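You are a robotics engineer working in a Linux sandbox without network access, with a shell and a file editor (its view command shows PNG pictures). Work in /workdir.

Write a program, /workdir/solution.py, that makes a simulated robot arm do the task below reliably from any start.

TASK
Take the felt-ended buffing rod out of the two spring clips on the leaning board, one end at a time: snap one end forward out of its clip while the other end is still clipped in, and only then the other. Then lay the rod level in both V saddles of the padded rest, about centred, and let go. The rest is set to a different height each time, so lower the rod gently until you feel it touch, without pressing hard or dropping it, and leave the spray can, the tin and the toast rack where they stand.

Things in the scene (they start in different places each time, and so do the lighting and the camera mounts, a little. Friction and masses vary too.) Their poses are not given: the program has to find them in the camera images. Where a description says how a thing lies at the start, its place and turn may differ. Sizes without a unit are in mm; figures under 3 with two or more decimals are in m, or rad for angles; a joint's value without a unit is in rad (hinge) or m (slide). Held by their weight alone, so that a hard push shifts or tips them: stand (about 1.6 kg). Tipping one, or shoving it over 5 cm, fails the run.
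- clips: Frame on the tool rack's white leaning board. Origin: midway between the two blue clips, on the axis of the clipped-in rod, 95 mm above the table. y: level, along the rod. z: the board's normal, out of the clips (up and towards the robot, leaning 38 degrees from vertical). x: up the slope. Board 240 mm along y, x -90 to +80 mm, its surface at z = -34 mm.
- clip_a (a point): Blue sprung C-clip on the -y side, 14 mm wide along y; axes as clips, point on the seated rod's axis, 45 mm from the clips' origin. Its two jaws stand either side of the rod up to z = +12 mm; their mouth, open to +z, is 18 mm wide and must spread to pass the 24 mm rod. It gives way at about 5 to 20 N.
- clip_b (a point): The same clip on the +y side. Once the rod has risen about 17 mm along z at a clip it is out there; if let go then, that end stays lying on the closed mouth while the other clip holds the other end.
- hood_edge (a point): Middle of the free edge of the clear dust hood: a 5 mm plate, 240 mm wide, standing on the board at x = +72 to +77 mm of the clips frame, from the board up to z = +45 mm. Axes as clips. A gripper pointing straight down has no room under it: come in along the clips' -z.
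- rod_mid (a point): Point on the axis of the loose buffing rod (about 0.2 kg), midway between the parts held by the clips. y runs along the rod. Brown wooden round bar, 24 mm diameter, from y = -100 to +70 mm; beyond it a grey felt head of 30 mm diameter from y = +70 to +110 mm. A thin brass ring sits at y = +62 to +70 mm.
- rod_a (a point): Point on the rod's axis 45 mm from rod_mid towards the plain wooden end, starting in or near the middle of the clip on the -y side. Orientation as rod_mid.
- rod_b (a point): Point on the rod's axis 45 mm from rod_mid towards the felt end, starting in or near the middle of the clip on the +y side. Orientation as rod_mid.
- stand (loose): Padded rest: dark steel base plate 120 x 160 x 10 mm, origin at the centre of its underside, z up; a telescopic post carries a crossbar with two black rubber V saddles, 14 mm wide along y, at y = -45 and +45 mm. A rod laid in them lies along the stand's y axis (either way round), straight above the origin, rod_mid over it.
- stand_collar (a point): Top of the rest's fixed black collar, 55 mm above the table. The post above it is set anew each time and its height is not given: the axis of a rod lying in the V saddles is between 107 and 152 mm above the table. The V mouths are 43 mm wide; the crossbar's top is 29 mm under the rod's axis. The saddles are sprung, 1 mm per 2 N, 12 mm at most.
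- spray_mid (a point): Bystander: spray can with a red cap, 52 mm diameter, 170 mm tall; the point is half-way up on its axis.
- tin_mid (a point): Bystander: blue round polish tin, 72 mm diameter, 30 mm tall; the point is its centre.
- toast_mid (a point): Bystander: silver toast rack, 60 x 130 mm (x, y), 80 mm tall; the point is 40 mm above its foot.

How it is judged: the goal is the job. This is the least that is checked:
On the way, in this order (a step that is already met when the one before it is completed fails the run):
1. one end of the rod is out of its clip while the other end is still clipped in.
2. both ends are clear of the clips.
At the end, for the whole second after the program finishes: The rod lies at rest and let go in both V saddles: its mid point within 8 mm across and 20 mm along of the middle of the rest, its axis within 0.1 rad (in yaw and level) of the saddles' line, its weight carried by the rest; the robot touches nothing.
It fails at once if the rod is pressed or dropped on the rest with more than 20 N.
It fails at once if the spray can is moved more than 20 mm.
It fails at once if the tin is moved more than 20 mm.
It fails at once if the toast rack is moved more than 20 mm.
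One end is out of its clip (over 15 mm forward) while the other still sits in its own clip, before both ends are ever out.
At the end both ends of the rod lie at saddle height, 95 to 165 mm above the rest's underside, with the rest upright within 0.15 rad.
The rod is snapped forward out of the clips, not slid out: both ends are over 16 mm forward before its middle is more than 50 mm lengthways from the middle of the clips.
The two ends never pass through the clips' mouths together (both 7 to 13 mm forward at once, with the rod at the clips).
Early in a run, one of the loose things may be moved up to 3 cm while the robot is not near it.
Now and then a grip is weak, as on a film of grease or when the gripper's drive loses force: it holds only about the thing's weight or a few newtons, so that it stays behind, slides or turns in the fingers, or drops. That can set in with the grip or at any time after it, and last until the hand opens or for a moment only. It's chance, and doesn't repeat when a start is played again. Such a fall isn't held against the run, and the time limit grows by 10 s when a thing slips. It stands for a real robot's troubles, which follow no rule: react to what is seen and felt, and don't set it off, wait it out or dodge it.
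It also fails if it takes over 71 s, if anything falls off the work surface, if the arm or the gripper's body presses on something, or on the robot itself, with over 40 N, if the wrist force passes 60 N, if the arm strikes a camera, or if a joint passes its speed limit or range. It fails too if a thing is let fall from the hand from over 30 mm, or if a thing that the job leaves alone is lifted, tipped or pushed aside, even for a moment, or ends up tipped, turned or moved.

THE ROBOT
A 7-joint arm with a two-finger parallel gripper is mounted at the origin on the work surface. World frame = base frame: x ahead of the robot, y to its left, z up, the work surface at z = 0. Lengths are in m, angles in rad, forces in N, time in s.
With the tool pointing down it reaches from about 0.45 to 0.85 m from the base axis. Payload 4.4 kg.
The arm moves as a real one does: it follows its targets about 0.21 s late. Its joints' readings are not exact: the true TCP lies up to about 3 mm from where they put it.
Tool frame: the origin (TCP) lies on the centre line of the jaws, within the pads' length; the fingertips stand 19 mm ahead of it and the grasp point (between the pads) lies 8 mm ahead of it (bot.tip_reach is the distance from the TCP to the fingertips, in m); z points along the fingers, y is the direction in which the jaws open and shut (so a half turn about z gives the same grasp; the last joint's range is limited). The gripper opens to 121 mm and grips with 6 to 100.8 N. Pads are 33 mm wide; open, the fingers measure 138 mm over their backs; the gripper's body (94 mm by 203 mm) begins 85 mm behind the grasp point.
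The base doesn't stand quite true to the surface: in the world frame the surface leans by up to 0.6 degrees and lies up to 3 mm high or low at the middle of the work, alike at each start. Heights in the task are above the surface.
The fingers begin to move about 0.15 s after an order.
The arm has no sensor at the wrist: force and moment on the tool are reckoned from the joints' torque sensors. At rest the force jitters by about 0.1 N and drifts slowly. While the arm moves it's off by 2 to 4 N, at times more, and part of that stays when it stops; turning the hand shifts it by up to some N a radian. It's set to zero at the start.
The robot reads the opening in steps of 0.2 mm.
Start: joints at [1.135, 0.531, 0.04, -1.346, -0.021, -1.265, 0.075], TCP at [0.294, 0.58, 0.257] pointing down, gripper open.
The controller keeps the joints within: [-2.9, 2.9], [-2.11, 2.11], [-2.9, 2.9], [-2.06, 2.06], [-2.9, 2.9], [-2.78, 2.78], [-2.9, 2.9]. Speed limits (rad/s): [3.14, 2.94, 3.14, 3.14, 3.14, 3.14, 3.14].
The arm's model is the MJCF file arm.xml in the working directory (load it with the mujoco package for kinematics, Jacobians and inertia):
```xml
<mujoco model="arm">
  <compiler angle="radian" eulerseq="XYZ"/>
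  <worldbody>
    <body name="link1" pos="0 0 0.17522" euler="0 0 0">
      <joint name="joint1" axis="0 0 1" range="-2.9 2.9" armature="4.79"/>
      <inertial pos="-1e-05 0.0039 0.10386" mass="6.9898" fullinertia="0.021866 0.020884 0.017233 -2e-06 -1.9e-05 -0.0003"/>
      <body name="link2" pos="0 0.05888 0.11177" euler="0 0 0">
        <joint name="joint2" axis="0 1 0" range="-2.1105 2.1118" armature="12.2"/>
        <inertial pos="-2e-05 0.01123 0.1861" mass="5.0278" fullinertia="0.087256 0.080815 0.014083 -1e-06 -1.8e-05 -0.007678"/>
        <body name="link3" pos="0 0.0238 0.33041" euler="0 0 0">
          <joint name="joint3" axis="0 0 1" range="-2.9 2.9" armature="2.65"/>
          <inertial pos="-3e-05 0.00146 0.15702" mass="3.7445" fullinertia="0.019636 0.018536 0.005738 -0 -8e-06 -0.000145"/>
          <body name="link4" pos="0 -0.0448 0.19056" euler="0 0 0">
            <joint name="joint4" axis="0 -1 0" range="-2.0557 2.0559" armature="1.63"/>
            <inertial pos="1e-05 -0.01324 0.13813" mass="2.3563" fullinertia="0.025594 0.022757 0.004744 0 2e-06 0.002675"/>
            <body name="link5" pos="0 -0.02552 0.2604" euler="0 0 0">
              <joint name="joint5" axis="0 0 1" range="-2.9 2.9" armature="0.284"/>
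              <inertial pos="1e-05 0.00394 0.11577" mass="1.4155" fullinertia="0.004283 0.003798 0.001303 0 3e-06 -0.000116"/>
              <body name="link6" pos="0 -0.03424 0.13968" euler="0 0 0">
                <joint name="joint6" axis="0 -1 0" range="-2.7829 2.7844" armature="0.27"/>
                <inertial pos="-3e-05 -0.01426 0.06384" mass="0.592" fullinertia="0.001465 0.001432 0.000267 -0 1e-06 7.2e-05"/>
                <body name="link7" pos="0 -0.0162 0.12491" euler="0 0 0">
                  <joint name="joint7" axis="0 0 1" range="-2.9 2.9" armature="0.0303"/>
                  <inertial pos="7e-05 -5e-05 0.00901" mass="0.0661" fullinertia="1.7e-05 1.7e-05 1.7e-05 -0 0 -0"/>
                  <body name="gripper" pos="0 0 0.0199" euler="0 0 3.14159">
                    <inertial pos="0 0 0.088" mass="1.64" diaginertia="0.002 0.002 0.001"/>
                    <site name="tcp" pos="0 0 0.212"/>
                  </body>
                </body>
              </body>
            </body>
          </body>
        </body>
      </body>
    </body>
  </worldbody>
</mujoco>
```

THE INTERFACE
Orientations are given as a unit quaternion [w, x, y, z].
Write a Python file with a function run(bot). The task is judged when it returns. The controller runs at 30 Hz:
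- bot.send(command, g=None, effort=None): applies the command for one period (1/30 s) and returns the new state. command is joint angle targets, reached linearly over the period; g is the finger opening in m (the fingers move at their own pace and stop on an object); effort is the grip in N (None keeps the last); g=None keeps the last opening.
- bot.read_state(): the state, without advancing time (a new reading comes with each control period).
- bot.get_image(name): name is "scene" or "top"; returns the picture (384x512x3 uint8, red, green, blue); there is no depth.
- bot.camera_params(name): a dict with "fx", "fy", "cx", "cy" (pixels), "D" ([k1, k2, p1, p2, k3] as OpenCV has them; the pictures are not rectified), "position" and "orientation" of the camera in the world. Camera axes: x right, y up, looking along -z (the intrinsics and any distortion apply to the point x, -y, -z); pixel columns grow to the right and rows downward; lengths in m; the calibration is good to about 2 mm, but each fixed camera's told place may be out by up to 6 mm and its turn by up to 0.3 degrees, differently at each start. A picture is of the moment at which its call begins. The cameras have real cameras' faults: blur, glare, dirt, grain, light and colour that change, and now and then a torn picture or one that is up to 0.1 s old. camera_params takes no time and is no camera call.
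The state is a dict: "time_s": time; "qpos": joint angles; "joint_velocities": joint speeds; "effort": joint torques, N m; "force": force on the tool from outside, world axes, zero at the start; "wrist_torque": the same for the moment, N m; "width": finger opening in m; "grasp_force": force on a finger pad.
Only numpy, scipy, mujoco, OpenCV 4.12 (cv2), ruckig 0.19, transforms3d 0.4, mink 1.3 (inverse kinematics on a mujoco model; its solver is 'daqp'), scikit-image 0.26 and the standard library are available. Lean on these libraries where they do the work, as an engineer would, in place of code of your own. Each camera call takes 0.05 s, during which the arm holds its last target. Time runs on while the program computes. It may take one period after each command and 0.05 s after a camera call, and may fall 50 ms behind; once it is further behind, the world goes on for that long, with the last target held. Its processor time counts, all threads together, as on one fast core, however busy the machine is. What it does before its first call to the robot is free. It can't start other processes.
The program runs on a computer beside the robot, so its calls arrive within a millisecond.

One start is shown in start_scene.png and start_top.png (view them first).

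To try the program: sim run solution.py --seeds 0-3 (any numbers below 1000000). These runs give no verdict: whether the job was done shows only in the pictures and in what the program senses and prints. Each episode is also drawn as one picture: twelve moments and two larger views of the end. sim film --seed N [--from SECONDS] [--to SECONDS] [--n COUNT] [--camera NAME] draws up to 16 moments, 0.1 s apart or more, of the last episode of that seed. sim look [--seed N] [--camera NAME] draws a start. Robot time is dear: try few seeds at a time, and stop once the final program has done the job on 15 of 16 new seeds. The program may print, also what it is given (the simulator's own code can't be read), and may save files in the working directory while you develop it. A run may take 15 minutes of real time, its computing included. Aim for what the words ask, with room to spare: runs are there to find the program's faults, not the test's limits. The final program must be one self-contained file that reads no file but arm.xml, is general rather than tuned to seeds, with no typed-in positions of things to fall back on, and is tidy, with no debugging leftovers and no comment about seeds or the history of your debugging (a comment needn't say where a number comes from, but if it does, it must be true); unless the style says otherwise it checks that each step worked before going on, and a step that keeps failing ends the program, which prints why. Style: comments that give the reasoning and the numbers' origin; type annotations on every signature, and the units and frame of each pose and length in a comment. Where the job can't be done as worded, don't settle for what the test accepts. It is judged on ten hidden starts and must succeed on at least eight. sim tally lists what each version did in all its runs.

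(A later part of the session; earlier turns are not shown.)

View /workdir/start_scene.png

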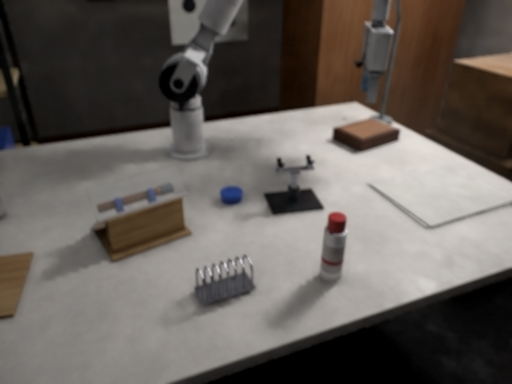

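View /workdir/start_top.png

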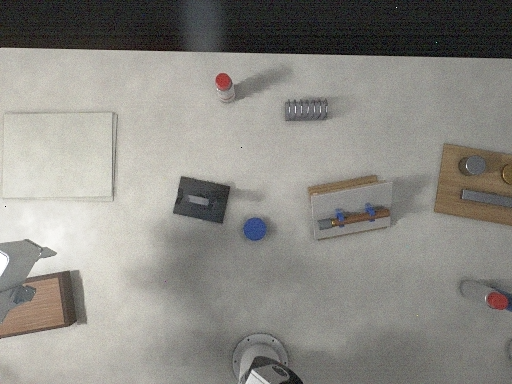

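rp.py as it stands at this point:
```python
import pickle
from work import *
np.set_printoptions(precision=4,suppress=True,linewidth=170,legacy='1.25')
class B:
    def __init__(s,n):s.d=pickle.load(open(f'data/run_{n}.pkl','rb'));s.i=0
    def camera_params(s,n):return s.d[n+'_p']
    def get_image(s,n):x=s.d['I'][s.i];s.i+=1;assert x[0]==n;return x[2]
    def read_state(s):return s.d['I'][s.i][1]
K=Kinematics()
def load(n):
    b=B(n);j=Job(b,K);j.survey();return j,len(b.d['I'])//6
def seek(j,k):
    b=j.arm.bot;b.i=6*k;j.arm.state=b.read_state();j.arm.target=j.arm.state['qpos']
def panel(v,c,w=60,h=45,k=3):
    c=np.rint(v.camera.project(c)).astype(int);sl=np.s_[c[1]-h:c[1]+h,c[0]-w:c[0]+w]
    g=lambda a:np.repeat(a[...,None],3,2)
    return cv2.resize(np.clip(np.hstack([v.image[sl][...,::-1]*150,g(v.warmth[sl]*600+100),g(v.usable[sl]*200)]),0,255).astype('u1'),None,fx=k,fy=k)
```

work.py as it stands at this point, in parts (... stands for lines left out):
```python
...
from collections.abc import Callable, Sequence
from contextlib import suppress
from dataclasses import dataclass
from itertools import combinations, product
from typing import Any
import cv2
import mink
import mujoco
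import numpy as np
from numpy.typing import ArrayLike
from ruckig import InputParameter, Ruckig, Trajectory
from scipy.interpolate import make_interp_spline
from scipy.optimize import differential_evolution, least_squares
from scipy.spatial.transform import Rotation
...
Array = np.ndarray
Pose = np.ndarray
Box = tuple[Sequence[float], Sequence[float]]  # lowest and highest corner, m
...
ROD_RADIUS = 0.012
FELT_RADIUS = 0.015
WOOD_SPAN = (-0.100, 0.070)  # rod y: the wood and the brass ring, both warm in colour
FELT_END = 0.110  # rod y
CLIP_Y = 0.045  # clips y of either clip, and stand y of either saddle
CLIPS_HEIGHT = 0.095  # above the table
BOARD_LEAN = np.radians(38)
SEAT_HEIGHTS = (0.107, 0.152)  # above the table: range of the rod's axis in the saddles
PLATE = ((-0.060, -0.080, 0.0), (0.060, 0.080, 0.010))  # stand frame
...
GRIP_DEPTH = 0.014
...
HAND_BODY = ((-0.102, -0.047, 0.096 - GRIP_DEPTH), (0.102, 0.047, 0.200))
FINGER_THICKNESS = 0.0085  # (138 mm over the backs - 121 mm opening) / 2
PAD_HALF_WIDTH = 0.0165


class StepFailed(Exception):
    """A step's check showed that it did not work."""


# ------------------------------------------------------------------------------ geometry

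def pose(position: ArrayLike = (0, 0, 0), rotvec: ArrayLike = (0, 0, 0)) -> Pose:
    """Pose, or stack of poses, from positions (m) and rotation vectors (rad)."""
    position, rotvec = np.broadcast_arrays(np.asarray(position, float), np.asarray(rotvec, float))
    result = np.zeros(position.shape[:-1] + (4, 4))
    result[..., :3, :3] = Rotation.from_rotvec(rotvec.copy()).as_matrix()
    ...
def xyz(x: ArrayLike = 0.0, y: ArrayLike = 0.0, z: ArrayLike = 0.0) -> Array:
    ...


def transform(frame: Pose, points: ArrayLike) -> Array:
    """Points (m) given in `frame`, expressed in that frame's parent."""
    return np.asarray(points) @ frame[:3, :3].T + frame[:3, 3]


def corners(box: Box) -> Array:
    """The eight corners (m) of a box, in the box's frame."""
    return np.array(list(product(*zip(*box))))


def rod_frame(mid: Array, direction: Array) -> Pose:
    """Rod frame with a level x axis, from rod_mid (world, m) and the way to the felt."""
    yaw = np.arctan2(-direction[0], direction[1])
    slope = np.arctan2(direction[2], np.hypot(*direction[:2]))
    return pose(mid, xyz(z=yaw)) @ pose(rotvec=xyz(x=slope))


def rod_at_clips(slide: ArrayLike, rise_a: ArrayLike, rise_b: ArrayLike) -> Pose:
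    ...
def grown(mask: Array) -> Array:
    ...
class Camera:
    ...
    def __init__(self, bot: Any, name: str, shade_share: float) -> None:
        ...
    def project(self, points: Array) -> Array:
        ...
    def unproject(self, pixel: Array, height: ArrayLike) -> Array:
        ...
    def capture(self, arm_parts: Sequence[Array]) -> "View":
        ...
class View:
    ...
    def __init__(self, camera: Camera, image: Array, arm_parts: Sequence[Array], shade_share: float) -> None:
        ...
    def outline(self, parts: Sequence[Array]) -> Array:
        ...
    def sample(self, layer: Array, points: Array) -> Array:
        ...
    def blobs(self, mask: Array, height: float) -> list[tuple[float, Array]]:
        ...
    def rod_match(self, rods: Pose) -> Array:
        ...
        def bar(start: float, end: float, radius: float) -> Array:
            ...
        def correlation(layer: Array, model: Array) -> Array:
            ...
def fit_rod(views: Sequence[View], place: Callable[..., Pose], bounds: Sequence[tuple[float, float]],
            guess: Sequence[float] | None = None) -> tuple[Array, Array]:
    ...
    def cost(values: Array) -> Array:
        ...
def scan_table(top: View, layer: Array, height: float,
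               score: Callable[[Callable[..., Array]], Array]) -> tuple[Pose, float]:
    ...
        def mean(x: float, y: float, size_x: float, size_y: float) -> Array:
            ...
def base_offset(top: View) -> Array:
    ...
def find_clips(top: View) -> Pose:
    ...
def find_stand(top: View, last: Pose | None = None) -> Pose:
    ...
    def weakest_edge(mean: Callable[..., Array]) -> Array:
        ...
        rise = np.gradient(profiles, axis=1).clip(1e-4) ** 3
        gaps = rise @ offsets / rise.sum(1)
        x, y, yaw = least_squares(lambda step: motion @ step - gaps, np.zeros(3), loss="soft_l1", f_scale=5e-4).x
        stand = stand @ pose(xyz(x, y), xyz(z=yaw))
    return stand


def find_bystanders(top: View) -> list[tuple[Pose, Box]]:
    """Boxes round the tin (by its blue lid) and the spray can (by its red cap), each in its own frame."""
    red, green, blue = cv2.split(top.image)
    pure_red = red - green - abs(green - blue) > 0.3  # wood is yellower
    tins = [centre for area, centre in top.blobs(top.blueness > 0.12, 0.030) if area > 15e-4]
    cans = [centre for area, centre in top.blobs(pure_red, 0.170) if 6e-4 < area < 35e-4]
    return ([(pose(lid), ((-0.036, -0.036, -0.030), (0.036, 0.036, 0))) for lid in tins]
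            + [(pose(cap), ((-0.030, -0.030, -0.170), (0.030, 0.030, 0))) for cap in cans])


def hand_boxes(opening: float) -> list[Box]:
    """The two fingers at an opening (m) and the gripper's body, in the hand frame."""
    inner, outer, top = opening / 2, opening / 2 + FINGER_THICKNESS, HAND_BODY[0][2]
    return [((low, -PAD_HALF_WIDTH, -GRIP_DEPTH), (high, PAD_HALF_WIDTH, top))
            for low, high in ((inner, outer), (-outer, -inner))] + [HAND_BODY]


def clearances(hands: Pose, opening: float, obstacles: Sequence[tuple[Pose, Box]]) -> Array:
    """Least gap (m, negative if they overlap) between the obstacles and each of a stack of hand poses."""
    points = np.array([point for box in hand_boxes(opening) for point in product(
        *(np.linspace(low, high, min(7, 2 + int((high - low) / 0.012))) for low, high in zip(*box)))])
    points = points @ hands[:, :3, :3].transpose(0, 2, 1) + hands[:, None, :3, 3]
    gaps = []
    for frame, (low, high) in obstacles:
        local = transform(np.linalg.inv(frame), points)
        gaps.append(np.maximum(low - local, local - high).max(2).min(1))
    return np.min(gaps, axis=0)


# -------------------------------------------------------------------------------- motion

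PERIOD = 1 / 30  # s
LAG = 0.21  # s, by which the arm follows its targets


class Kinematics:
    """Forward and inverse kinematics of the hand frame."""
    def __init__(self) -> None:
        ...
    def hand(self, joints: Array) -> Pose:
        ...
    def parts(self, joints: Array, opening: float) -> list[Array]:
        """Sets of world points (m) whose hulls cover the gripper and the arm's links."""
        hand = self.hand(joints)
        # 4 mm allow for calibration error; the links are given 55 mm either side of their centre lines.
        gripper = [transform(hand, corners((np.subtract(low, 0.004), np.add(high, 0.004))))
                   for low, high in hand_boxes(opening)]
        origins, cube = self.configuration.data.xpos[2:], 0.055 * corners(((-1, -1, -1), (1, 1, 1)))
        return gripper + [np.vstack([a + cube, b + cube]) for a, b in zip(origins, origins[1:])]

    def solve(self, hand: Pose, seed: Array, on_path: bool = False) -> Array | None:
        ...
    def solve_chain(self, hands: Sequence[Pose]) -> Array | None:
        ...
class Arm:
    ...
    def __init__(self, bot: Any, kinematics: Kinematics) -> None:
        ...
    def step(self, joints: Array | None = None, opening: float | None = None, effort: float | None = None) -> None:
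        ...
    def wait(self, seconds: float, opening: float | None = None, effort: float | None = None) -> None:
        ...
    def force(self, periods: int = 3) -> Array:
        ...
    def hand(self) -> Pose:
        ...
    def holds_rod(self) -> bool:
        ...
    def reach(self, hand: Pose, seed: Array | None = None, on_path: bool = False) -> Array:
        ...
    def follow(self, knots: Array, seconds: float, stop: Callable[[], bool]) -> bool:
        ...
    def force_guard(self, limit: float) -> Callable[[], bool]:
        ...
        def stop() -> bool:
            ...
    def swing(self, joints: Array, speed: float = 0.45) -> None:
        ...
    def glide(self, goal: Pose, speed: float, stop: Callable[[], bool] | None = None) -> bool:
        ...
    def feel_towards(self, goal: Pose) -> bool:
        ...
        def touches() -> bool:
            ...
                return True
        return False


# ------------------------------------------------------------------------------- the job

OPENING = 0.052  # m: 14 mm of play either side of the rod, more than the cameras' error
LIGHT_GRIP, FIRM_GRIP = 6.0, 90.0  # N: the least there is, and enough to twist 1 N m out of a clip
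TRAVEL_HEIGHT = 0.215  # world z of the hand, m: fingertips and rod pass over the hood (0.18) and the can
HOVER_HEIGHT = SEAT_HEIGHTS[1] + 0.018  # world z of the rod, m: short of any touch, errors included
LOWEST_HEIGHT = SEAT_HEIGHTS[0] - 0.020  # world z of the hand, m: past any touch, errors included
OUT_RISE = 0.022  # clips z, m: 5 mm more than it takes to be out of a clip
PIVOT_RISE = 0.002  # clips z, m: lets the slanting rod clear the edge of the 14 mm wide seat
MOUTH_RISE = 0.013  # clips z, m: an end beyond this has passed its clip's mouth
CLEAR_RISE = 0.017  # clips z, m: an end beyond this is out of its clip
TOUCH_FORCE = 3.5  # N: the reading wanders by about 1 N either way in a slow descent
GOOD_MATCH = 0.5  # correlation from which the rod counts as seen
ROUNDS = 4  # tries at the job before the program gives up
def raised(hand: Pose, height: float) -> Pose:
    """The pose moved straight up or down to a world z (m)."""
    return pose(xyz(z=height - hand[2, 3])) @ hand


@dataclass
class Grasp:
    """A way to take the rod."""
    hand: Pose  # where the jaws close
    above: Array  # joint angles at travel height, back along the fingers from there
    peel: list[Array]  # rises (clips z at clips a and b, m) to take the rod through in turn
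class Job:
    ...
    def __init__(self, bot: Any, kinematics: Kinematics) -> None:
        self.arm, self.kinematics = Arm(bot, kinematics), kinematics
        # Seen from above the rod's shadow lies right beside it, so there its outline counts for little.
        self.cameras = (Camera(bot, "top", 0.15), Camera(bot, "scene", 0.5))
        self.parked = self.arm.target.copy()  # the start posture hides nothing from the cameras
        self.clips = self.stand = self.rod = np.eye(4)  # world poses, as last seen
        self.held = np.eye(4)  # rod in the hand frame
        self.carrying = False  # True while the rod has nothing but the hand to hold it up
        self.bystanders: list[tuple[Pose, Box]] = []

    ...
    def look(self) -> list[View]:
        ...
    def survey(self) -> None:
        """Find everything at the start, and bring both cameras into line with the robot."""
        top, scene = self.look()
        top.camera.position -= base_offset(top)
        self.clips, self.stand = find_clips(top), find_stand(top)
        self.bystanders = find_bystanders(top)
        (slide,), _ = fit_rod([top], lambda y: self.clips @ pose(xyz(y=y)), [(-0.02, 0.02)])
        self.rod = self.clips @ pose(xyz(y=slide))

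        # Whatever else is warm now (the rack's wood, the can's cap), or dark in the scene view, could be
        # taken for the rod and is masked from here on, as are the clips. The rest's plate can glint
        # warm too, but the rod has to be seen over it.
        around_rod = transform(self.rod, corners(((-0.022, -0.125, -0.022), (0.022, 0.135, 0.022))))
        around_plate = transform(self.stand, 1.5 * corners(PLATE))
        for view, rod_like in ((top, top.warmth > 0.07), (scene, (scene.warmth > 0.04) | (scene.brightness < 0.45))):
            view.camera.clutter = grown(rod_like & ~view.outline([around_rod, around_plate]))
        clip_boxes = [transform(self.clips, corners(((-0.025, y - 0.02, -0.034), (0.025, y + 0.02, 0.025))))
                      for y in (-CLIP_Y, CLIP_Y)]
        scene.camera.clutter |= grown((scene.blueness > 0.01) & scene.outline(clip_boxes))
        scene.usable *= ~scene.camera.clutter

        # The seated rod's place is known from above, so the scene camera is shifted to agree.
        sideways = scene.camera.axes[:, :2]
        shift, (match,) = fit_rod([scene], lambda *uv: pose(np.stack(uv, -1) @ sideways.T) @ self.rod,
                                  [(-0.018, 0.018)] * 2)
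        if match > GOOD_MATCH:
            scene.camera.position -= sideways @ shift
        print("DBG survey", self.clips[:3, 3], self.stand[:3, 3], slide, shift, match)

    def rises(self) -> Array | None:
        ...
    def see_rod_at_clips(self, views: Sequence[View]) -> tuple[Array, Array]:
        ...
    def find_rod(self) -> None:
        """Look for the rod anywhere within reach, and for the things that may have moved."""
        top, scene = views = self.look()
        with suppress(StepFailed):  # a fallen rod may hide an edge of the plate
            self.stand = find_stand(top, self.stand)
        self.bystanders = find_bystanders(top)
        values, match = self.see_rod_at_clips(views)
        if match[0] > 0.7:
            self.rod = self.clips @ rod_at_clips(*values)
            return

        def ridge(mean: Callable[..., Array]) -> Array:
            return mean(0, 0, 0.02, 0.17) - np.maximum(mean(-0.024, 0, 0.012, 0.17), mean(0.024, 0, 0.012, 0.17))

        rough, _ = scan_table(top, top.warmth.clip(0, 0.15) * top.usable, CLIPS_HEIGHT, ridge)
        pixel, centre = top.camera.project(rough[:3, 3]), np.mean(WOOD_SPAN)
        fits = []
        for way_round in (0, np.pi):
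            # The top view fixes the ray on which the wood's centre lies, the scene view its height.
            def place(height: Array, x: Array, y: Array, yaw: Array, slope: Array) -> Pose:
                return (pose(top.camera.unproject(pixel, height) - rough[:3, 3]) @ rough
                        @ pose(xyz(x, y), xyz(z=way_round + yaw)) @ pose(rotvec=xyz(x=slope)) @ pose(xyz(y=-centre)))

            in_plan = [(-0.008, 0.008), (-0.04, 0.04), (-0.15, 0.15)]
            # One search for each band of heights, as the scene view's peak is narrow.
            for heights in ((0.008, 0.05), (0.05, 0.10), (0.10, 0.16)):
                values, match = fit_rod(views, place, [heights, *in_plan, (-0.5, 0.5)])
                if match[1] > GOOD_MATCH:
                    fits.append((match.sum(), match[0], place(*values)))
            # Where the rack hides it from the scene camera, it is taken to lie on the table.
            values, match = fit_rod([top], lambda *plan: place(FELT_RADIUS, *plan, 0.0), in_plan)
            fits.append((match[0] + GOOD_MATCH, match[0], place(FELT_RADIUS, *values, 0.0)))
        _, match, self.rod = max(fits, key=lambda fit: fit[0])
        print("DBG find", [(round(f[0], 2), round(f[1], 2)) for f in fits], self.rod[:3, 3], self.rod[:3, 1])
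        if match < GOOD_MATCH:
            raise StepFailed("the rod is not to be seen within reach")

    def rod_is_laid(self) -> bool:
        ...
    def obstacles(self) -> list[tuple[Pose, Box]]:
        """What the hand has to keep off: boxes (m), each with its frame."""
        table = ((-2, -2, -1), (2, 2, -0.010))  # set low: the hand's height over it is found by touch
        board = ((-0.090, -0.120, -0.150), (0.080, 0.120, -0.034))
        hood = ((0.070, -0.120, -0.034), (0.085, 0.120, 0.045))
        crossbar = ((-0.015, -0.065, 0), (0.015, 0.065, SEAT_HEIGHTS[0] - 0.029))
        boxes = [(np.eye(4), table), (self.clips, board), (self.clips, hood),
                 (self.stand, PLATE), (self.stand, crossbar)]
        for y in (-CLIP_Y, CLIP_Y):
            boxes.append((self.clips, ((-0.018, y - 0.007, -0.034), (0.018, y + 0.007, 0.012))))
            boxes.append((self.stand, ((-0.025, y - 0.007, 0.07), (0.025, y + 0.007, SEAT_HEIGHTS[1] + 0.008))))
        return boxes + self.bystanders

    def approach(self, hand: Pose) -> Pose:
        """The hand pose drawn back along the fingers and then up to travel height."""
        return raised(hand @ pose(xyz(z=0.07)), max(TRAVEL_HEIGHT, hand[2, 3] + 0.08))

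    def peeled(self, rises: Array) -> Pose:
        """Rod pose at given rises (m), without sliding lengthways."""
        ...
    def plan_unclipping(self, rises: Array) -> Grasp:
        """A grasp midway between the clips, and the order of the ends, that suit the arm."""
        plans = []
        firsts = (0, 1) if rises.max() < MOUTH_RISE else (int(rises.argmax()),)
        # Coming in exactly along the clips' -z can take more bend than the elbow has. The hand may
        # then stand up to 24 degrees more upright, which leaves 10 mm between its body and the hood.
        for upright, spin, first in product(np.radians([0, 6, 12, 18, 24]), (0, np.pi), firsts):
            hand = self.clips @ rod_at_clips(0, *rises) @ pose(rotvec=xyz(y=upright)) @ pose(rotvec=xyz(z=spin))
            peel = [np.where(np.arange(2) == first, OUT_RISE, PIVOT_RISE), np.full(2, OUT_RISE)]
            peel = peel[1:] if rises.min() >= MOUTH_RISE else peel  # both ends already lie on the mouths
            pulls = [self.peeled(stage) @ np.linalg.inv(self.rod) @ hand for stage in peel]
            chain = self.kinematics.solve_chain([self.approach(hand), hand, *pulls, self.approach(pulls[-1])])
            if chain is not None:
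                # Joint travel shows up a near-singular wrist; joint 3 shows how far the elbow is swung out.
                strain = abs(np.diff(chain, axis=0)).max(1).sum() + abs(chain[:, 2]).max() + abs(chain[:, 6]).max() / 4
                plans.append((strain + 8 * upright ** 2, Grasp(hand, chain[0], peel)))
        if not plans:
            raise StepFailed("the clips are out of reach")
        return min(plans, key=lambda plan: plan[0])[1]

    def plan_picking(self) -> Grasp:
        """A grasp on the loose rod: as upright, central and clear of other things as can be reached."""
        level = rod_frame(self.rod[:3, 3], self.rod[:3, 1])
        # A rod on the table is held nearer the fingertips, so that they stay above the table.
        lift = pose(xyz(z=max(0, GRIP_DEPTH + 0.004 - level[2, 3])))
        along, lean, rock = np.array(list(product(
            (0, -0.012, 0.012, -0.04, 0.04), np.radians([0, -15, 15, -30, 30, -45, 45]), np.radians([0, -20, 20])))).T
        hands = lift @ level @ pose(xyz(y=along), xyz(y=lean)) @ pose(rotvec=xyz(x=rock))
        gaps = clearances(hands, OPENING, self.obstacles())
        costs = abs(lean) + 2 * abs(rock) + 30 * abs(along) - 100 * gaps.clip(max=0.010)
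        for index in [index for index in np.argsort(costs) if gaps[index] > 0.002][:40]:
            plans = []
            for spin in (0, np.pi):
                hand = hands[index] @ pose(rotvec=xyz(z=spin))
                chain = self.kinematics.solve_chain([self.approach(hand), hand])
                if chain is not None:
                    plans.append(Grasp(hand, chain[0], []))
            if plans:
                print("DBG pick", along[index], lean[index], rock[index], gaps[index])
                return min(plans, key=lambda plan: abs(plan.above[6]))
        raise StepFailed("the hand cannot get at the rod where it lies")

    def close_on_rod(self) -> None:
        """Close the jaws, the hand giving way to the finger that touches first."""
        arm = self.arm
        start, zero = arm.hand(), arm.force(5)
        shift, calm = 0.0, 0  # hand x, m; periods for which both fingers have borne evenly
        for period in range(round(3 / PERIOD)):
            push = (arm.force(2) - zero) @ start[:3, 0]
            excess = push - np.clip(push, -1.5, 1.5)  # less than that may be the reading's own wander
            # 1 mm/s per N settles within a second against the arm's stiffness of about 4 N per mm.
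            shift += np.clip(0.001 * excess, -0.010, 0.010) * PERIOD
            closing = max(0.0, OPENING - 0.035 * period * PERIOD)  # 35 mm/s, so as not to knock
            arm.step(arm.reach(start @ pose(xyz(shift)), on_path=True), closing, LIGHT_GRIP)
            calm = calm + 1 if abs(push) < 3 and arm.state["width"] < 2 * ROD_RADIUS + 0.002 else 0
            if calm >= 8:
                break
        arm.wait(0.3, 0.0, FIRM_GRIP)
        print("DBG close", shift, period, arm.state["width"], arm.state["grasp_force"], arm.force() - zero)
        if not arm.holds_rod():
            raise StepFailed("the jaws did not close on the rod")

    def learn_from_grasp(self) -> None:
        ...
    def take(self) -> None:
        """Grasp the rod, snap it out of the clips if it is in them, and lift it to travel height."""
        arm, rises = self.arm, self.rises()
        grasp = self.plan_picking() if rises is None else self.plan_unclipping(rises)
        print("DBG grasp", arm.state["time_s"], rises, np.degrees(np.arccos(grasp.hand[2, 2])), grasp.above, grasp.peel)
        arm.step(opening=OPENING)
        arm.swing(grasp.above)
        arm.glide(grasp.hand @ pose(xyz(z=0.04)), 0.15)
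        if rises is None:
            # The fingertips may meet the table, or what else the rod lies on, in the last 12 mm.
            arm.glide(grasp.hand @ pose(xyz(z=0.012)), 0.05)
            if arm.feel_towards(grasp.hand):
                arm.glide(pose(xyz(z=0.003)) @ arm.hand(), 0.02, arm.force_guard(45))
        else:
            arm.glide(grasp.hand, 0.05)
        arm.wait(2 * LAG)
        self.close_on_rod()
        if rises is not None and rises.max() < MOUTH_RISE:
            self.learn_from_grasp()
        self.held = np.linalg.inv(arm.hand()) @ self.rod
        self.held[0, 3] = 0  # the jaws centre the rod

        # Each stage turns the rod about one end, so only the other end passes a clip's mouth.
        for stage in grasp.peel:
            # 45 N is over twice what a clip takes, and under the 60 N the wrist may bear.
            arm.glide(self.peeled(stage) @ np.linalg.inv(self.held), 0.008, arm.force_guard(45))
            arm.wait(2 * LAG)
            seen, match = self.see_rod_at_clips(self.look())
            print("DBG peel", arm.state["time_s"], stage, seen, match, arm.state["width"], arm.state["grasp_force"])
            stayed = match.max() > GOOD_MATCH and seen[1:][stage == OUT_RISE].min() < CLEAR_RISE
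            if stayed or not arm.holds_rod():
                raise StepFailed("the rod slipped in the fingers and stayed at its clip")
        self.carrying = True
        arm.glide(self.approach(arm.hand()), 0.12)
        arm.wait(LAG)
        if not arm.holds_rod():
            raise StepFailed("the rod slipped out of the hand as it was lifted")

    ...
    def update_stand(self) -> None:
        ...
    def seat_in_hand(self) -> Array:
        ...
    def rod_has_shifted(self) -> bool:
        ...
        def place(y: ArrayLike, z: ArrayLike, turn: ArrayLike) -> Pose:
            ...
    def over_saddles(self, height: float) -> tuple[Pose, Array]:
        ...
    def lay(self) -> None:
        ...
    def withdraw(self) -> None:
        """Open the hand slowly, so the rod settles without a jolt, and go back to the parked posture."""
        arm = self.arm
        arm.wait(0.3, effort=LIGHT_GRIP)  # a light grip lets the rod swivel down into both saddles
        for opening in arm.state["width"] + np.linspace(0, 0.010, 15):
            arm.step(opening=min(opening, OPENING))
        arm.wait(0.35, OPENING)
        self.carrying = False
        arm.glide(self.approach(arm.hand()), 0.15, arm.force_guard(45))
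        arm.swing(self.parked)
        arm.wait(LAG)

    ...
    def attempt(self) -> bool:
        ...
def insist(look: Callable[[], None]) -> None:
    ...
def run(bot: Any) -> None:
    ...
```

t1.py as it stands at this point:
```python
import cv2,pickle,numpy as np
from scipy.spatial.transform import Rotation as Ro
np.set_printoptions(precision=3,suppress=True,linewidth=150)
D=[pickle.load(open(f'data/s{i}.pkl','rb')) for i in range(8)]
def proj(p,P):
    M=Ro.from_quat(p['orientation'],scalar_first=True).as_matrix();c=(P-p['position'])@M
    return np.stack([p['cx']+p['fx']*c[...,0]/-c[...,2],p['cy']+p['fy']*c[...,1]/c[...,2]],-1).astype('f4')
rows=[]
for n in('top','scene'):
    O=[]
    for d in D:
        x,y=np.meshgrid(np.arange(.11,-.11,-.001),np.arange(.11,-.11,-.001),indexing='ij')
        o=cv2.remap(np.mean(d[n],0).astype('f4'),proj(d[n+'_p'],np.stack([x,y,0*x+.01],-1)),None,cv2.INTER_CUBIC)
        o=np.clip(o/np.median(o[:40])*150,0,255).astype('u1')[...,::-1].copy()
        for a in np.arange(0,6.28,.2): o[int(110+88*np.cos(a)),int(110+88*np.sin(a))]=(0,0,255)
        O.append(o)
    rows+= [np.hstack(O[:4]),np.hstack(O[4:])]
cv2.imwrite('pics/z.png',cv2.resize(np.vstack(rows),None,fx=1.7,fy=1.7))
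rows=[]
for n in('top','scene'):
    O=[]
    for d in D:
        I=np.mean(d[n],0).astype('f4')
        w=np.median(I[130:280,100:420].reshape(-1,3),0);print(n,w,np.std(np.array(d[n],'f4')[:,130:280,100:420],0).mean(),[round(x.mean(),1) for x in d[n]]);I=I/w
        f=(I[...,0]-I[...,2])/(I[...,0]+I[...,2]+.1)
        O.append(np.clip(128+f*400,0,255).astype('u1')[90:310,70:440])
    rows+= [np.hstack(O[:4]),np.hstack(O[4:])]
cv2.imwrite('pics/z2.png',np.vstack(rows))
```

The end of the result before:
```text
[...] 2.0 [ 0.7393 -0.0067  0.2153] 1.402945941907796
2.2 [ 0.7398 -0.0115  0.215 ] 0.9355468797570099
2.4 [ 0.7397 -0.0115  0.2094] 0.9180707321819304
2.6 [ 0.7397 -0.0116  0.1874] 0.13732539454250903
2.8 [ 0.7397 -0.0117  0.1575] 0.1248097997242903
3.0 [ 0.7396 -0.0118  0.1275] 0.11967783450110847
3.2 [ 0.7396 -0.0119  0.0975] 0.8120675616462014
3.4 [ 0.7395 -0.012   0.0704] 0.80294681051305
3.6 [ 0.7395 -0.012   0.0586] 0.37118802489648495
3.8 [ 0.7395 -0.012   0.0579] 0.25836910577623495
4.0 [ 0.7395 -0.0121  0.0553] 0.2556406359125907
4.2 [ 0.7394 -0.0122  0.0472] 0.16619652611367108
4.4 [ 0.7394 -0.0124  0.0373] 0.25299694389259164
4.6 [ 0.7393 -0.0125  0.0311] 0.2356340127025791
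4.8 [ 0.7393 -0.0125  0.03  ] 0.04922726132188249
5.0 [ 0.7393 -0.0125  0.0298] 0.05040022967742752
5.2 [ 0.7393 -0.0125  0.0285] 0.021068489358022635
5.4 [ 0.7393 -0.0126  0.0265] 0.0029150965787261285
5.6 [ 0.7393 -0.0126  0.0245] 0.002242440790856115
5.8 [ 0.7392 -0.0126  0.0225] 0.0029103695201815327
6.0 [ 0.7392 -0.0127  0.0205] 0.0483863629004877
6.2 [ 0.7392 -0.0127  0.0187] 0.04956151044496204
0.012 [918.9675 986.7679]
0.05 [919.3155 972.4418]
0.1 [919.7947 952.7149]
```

```bash
cd /workdir; python - <<'E'
s=open('work.py').read()
def rep(a,b):
    global s
    assert s.count(a)==1,(s.count(a),a)
    s=s.replace(a,b)
def between(a,b,c):
    global s
    i=s.index(a);j=s.index(b,i);s=s[:i]+c+s[j:]
between("def find_bystanders","def hand_boxes",'''def find_bystanders(top: View, known: Sequence[tuple[Pose, Box]]) -> list[tuple[Pose, Box]]:
    """Boxes (m), each with its frame, round the tin, the spray can and the toast rack."""
    red, green, blue = cv2.split(top.image)
    pure_red = red - green - abs(green - blue) > 0.3  # wood is yellower
    lids = [centre for area, centre in top.blobs(top.blueness > 0.12, 0.030) if area > 15e-4]
    caps = [centre for area, centre in top.blobs(pure_red, 0.170) if 4e-4 < area < 35e-4]
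    found = ([(pose(lid), ((-0.036, -0.036, -0.030), (0.036, 0.036, 0))) for lid in lids]
             + [(pose(cap), ((-0.030, -0.030, -0.170), (0.030, 0.030, 0))) for cap in caps])

    # With all else blanked out, the toast rack's wires are the one patch full of fine detail.
    others = top.outline([transform(frame, corners(box, 0.02)) for frame, box in (*known, *found)])
    smooth = cv2.GaussianBlur(top.brightness, (0, 0), 0.7)
    detail = abs(smooth - cv2.GaussianBlur(smooth, (0, 0), 1.5)).clip(0, 0.05)
    detail[others | top.arm | top.camera.clutter] = 0

    def filled(mean: Callable[..., Array]) -> Array:
        quarters = [mean(x, y, 0.03, 0.065) for x, y in product((-0.016, 0.016), (-0.032, 0.032))]
        return np.min(quarters, axis=0) + np.mean(quarters, axis=0)

    middle, _ = scan_table(top, detail, 0.040, filled)
    # The rack is 60 x 130 x 80 mm; 6 mm all round allow for the coarse search.
    return found + [(middle, ((-0.036, -0.071, -0.040), (0.036, 0.071, 0.046)))]


''')
between("def corners(","def rod_frame",'''def corners(box: Box, margin: float = 0.0) -> Array:
    """The eight corners (m, in the box's frame) of a box widened all round by `margin` (m)."""
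    return np.array(list(product(*((low - margin, high + margin) for low, high in zip(*box)))))


''')
rep('''        gripper = [transform(hand, corners((np.subtract(low, 0.004), np.add(high, 0.004))))
                   for low, high in hand_boxes(opening)]''','''        gripper = [transform(hand, corners(box, 0.004)) for box in hand_boxes(opening)]''')
rep("        self.bystanders: list[tuple[Pose, Box]] = []\n","")
assert s.count("        self.bystanders = find_bystanders(top)\n")==2
s=s.replace("        self.bystanders = find_bystanders(top)\n","")
between("        table = ((-2","    def approach",'''        base = ((-0.09, -0.09, 0), (0.09, 0.09, 0.35))  # the robot's own
        board = ((-0.090, -0.120, -0.045), (0.080, 0.120, -0.034))
        hood = ((0.072, -0.120, -0.034), (0.077, 0.120, 0.045))
        # The wooden prop under the board's top edge, sized from the pictures, in the levelled clips frame.
        prop = ((0.020, -0.120, -CLIPS_HEIGHT), (0.120, 0.120, 0.0))
        crossbar = ((-0.020, -0.065, 0), (0.020, 0.065, SEAT_HEIGHTS[0] - 0.029))
        boxes = [(np.eye(4), base), (self.clips, board), (self.clips, hood),
                 (self.clips @ pose(rotvec=xyz(y=BOARD_LEAN)), prop), (self.stand, PLATE), (self.stand, crossbar)]
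        for y in (-CLIP_Y, CLIP_Y):
            boxes.append((self.clips, ((-0.018, y - 0.007, -0.034), (0.018, y + 0.007, 0.012))))
            boxes.append((self.stand, ((-0.025, y - 0.007, 0.07), (0.025, y + 0.007, SEAT_HEIGHTS[1] + 0.008))))
        rod = ((0, WOOD_SPAN[0], 0), (0, FELT_END, 0))
        table = ((-2, -2, -1), (2, 2, -0.015))  # set low: the hand's height over it is found by touch
        return boxes + find_bystanders(self.look()[0], [*boxes, (self.rod, rod)]) + [(np.eye(4), table)]

''')
between("def clearances","# ------------------------------------------------------------------------------","".join(['''def clearances(hands: Pose, opening: float, obstacles: Sequence[tuple[Pose, Box]]) -> Array:
    """Least gap (m, negative if they overlap) between the obstacles and each of a stack of hand poses."""
    gaps = []
    for frame, obstacle in obstacles:
        local = np.linalg.inv(frame) @ hands
        # Two boxes are at least as far apart as they are along any one of their six axes.
        axes = np.concatenate([local[:, :3, :3], np.broadcast_to(np.eye(3), (len(hands), 3, 3))], axis=2)
        fixed = corners(obstacle) @ axes
        for box in hand_boxes(opening):
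            moving = (corners(box) @ local[:, :3, :3].transpose(0, 2, 1) + local[:, None, :3, 3]) @ axes
            gaps.append(np.maximum(moving.min(1) - fixed.max(1), fixed.min(1) - moving.max(1)).max(1))
    return np.min(gaps, axis=0)


''']))
between("        along, lean, rock = np.array","            plans = []\n            for spin",'''        along, lean, rock = np.array(list(product(
            (0, -0.012, 0.012, -0.03, 0.03, -0.045, 0.045),  # rod y, m
            np.radians([0, -10, 10, -20, 20, -30, 30, -45, 45]),  # about the rod
            np.radians([0, -20, 20])))).T  # about the jaws' axis
        hands = lift @ level @ pose(xyz(y=along), xyz(y=lean)) @ pose(rotvec=xyz(x=rock))
        obstacles = self.obstacles()
        way_in = [pose(xyz(z=up)) @ hands @ pose(xyz(z=back)) for back, up in ((0, 0), (RUN_IN, 0), (RUN_IN, 0.06))]
        gaps = np.min([clearances(stage, PICK_OPENING, obstacles) for stage in way_in], axis=0)
        costs = abs(lean) + 2 * abs(rock) + 30 * abs(along) - 100 * gaps.clip(max=0.012)
        for index in [index for index in np.argsort(costs) if gaps[index] > 0.002][:60]:
''')
rep("plans.append(Grasp(hand, chain[0], []))","plans.append(Grasp(hand, chain[0], PICK_OPENING, []))")
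rep("Grasp(hand, chain[0], peel)","Grasp(hand, chain[0], OPENING, peel)")
rep("    peel: list[Array]","    opening: float  # of the jaws on the way in, m\n    peel: list[Array]")
rep("LIGHT_GRIP, FIRM_GRIP =","PICK_OPENING = 0.042  # m: for a loose rod, when that error has been felt out and room may be short\nRUN_IN = 0.070  # m: the last stretch to a grasp, and the first from it, runs along the fingers\nLIGHT_GRIP, FIRM_GRIP =")
rep("pose(xyz(z=0.07)), max(TRAVEL_HEIGHT, hand[2, 3] + 0.08))","pose(xyz(z=RUN_IN)), max(TRAVEL_HEIGHT, hand[2, 3] + RUN_IN))")
between("        arm.step(opening=OPENING)\n        arm.swing","        arm.wait(2 * LAG)\n        self.close_on_rod",'''        arm.step(opening=grasp.opening)
        arm.swing(grasp.above)
        if rises is None:
            # Among loose things the hand goes slowly enough for the force guard to stop it in time.
            # The fingertips may meet the table, or what else the rod lies on, in the last 15 mm.
            arm.glide(grasp.hand @ pose(xyz(z=RUN_IN)), 0.06, arm.force_guard(10))
            arm.glide(grasp.hand @ pose(xyz(z=0.015)), 0.04, arm.force_guard(10))
            if arm.feel_towards(grasp.hand):
                arm.glide(pose(xyz(z=0.003)) @ arm.hand(), 0.02, arm.force_guard(45))
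        else:
            arm.glide(grasp.hand @ pose(xyz(z=0.04)), 0.15)
            arm.glide(grasp.hand, 0.05)
''')
rep("def close_on_rod(self) -> None:","def close_on_rod(self) -> None:")
rep("start, zero = arm.hand(), arm.force(5)","start, zero, opening = arm.hand(), arm.force(5), arm.state[\"width\"]")
rep("max(0.0, OPENING - 0.035","max(0.0, opening - 0.035")
rep("min(opening, OPENING))\n        arm.wait(0.35, OPENING)","min(opening, PICK_OPENING))\n        arm.wait(0.35, PICK_OPENING)")
open('work.py','w').write(s)
E
cat > t5.py <<'E'
from rp import *
import time,sys
O=[]
for n in sys.argv[1:]:
    j,m=load(n);seek(j,m-1 if n!='473370' else 0);k=j.arm.bot.i//6
    j.find_rod();seek(j,k);t=time.process_time();ob=j.obstacles();t=time.process_time()-t;seek(j,k);top=j.look()[0]
    I=cv2.resize(np.clip(top.image[...,::-1]*150,0,255).astype('u1'),None,fx=2,fy=2)
    for f,b in ob[:-1]:cv2.polylines(I,[cv2.convexHull(np.rint(top.camera.project(transform(f,corners(b)))*2+.5).astype('i4'))],True,(0,255,0))
    O.append(I[130:560,260:800]);seek(j,k);j.plan_picking();print(t)
cv2.imwrite('pics/z.png',np.vstack([np.hstack(O[i:i+4]) for i in range(0,len(O),4)]))
E
python t5.py 494086 476554 487977 501005 477606 486518 513682 473370 | grep -v -e survey -e find
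```

View /workdir/pics/z.png

```text
DBG pick 0.0 0.0 0.0 0.01248589514570353
0.29072743199999973
DBG pick 0.0 0.0 0.0 0.01957754004983653
0.2875163829999998
DBG pick 0.0 0.0 0.0 0.019413227906631227
0.2936314390000003
DBG pick 0.0 0.0 0.0 0.02120708939884401
0.3097143350000007
DBG pick 0.0 0.0 0.0 0.02034154843603094
0.4228179740000009
DBG pick 0.0 0.0 0.0 0.020899018553166625
0.430430776999998
DBG pick 0.0 0.0 0.0 0.019737478246857922
0.3951959770000002
Traceback (most recent call last):
  File "/workdir/t5.py", line 9, in <module>
    O.append(I[130:560,260:800]);seek(j,k);j.plan_picking();print(t)
                                           ~~~~~~~~~~~~~~^^
  File "/workdir/work.py", line 729, in plan_picking
    raise StepFailed("the hand cannot get at the rod where it lies")
work.StepFailed: the hand cannot get at the rod where it lies
```

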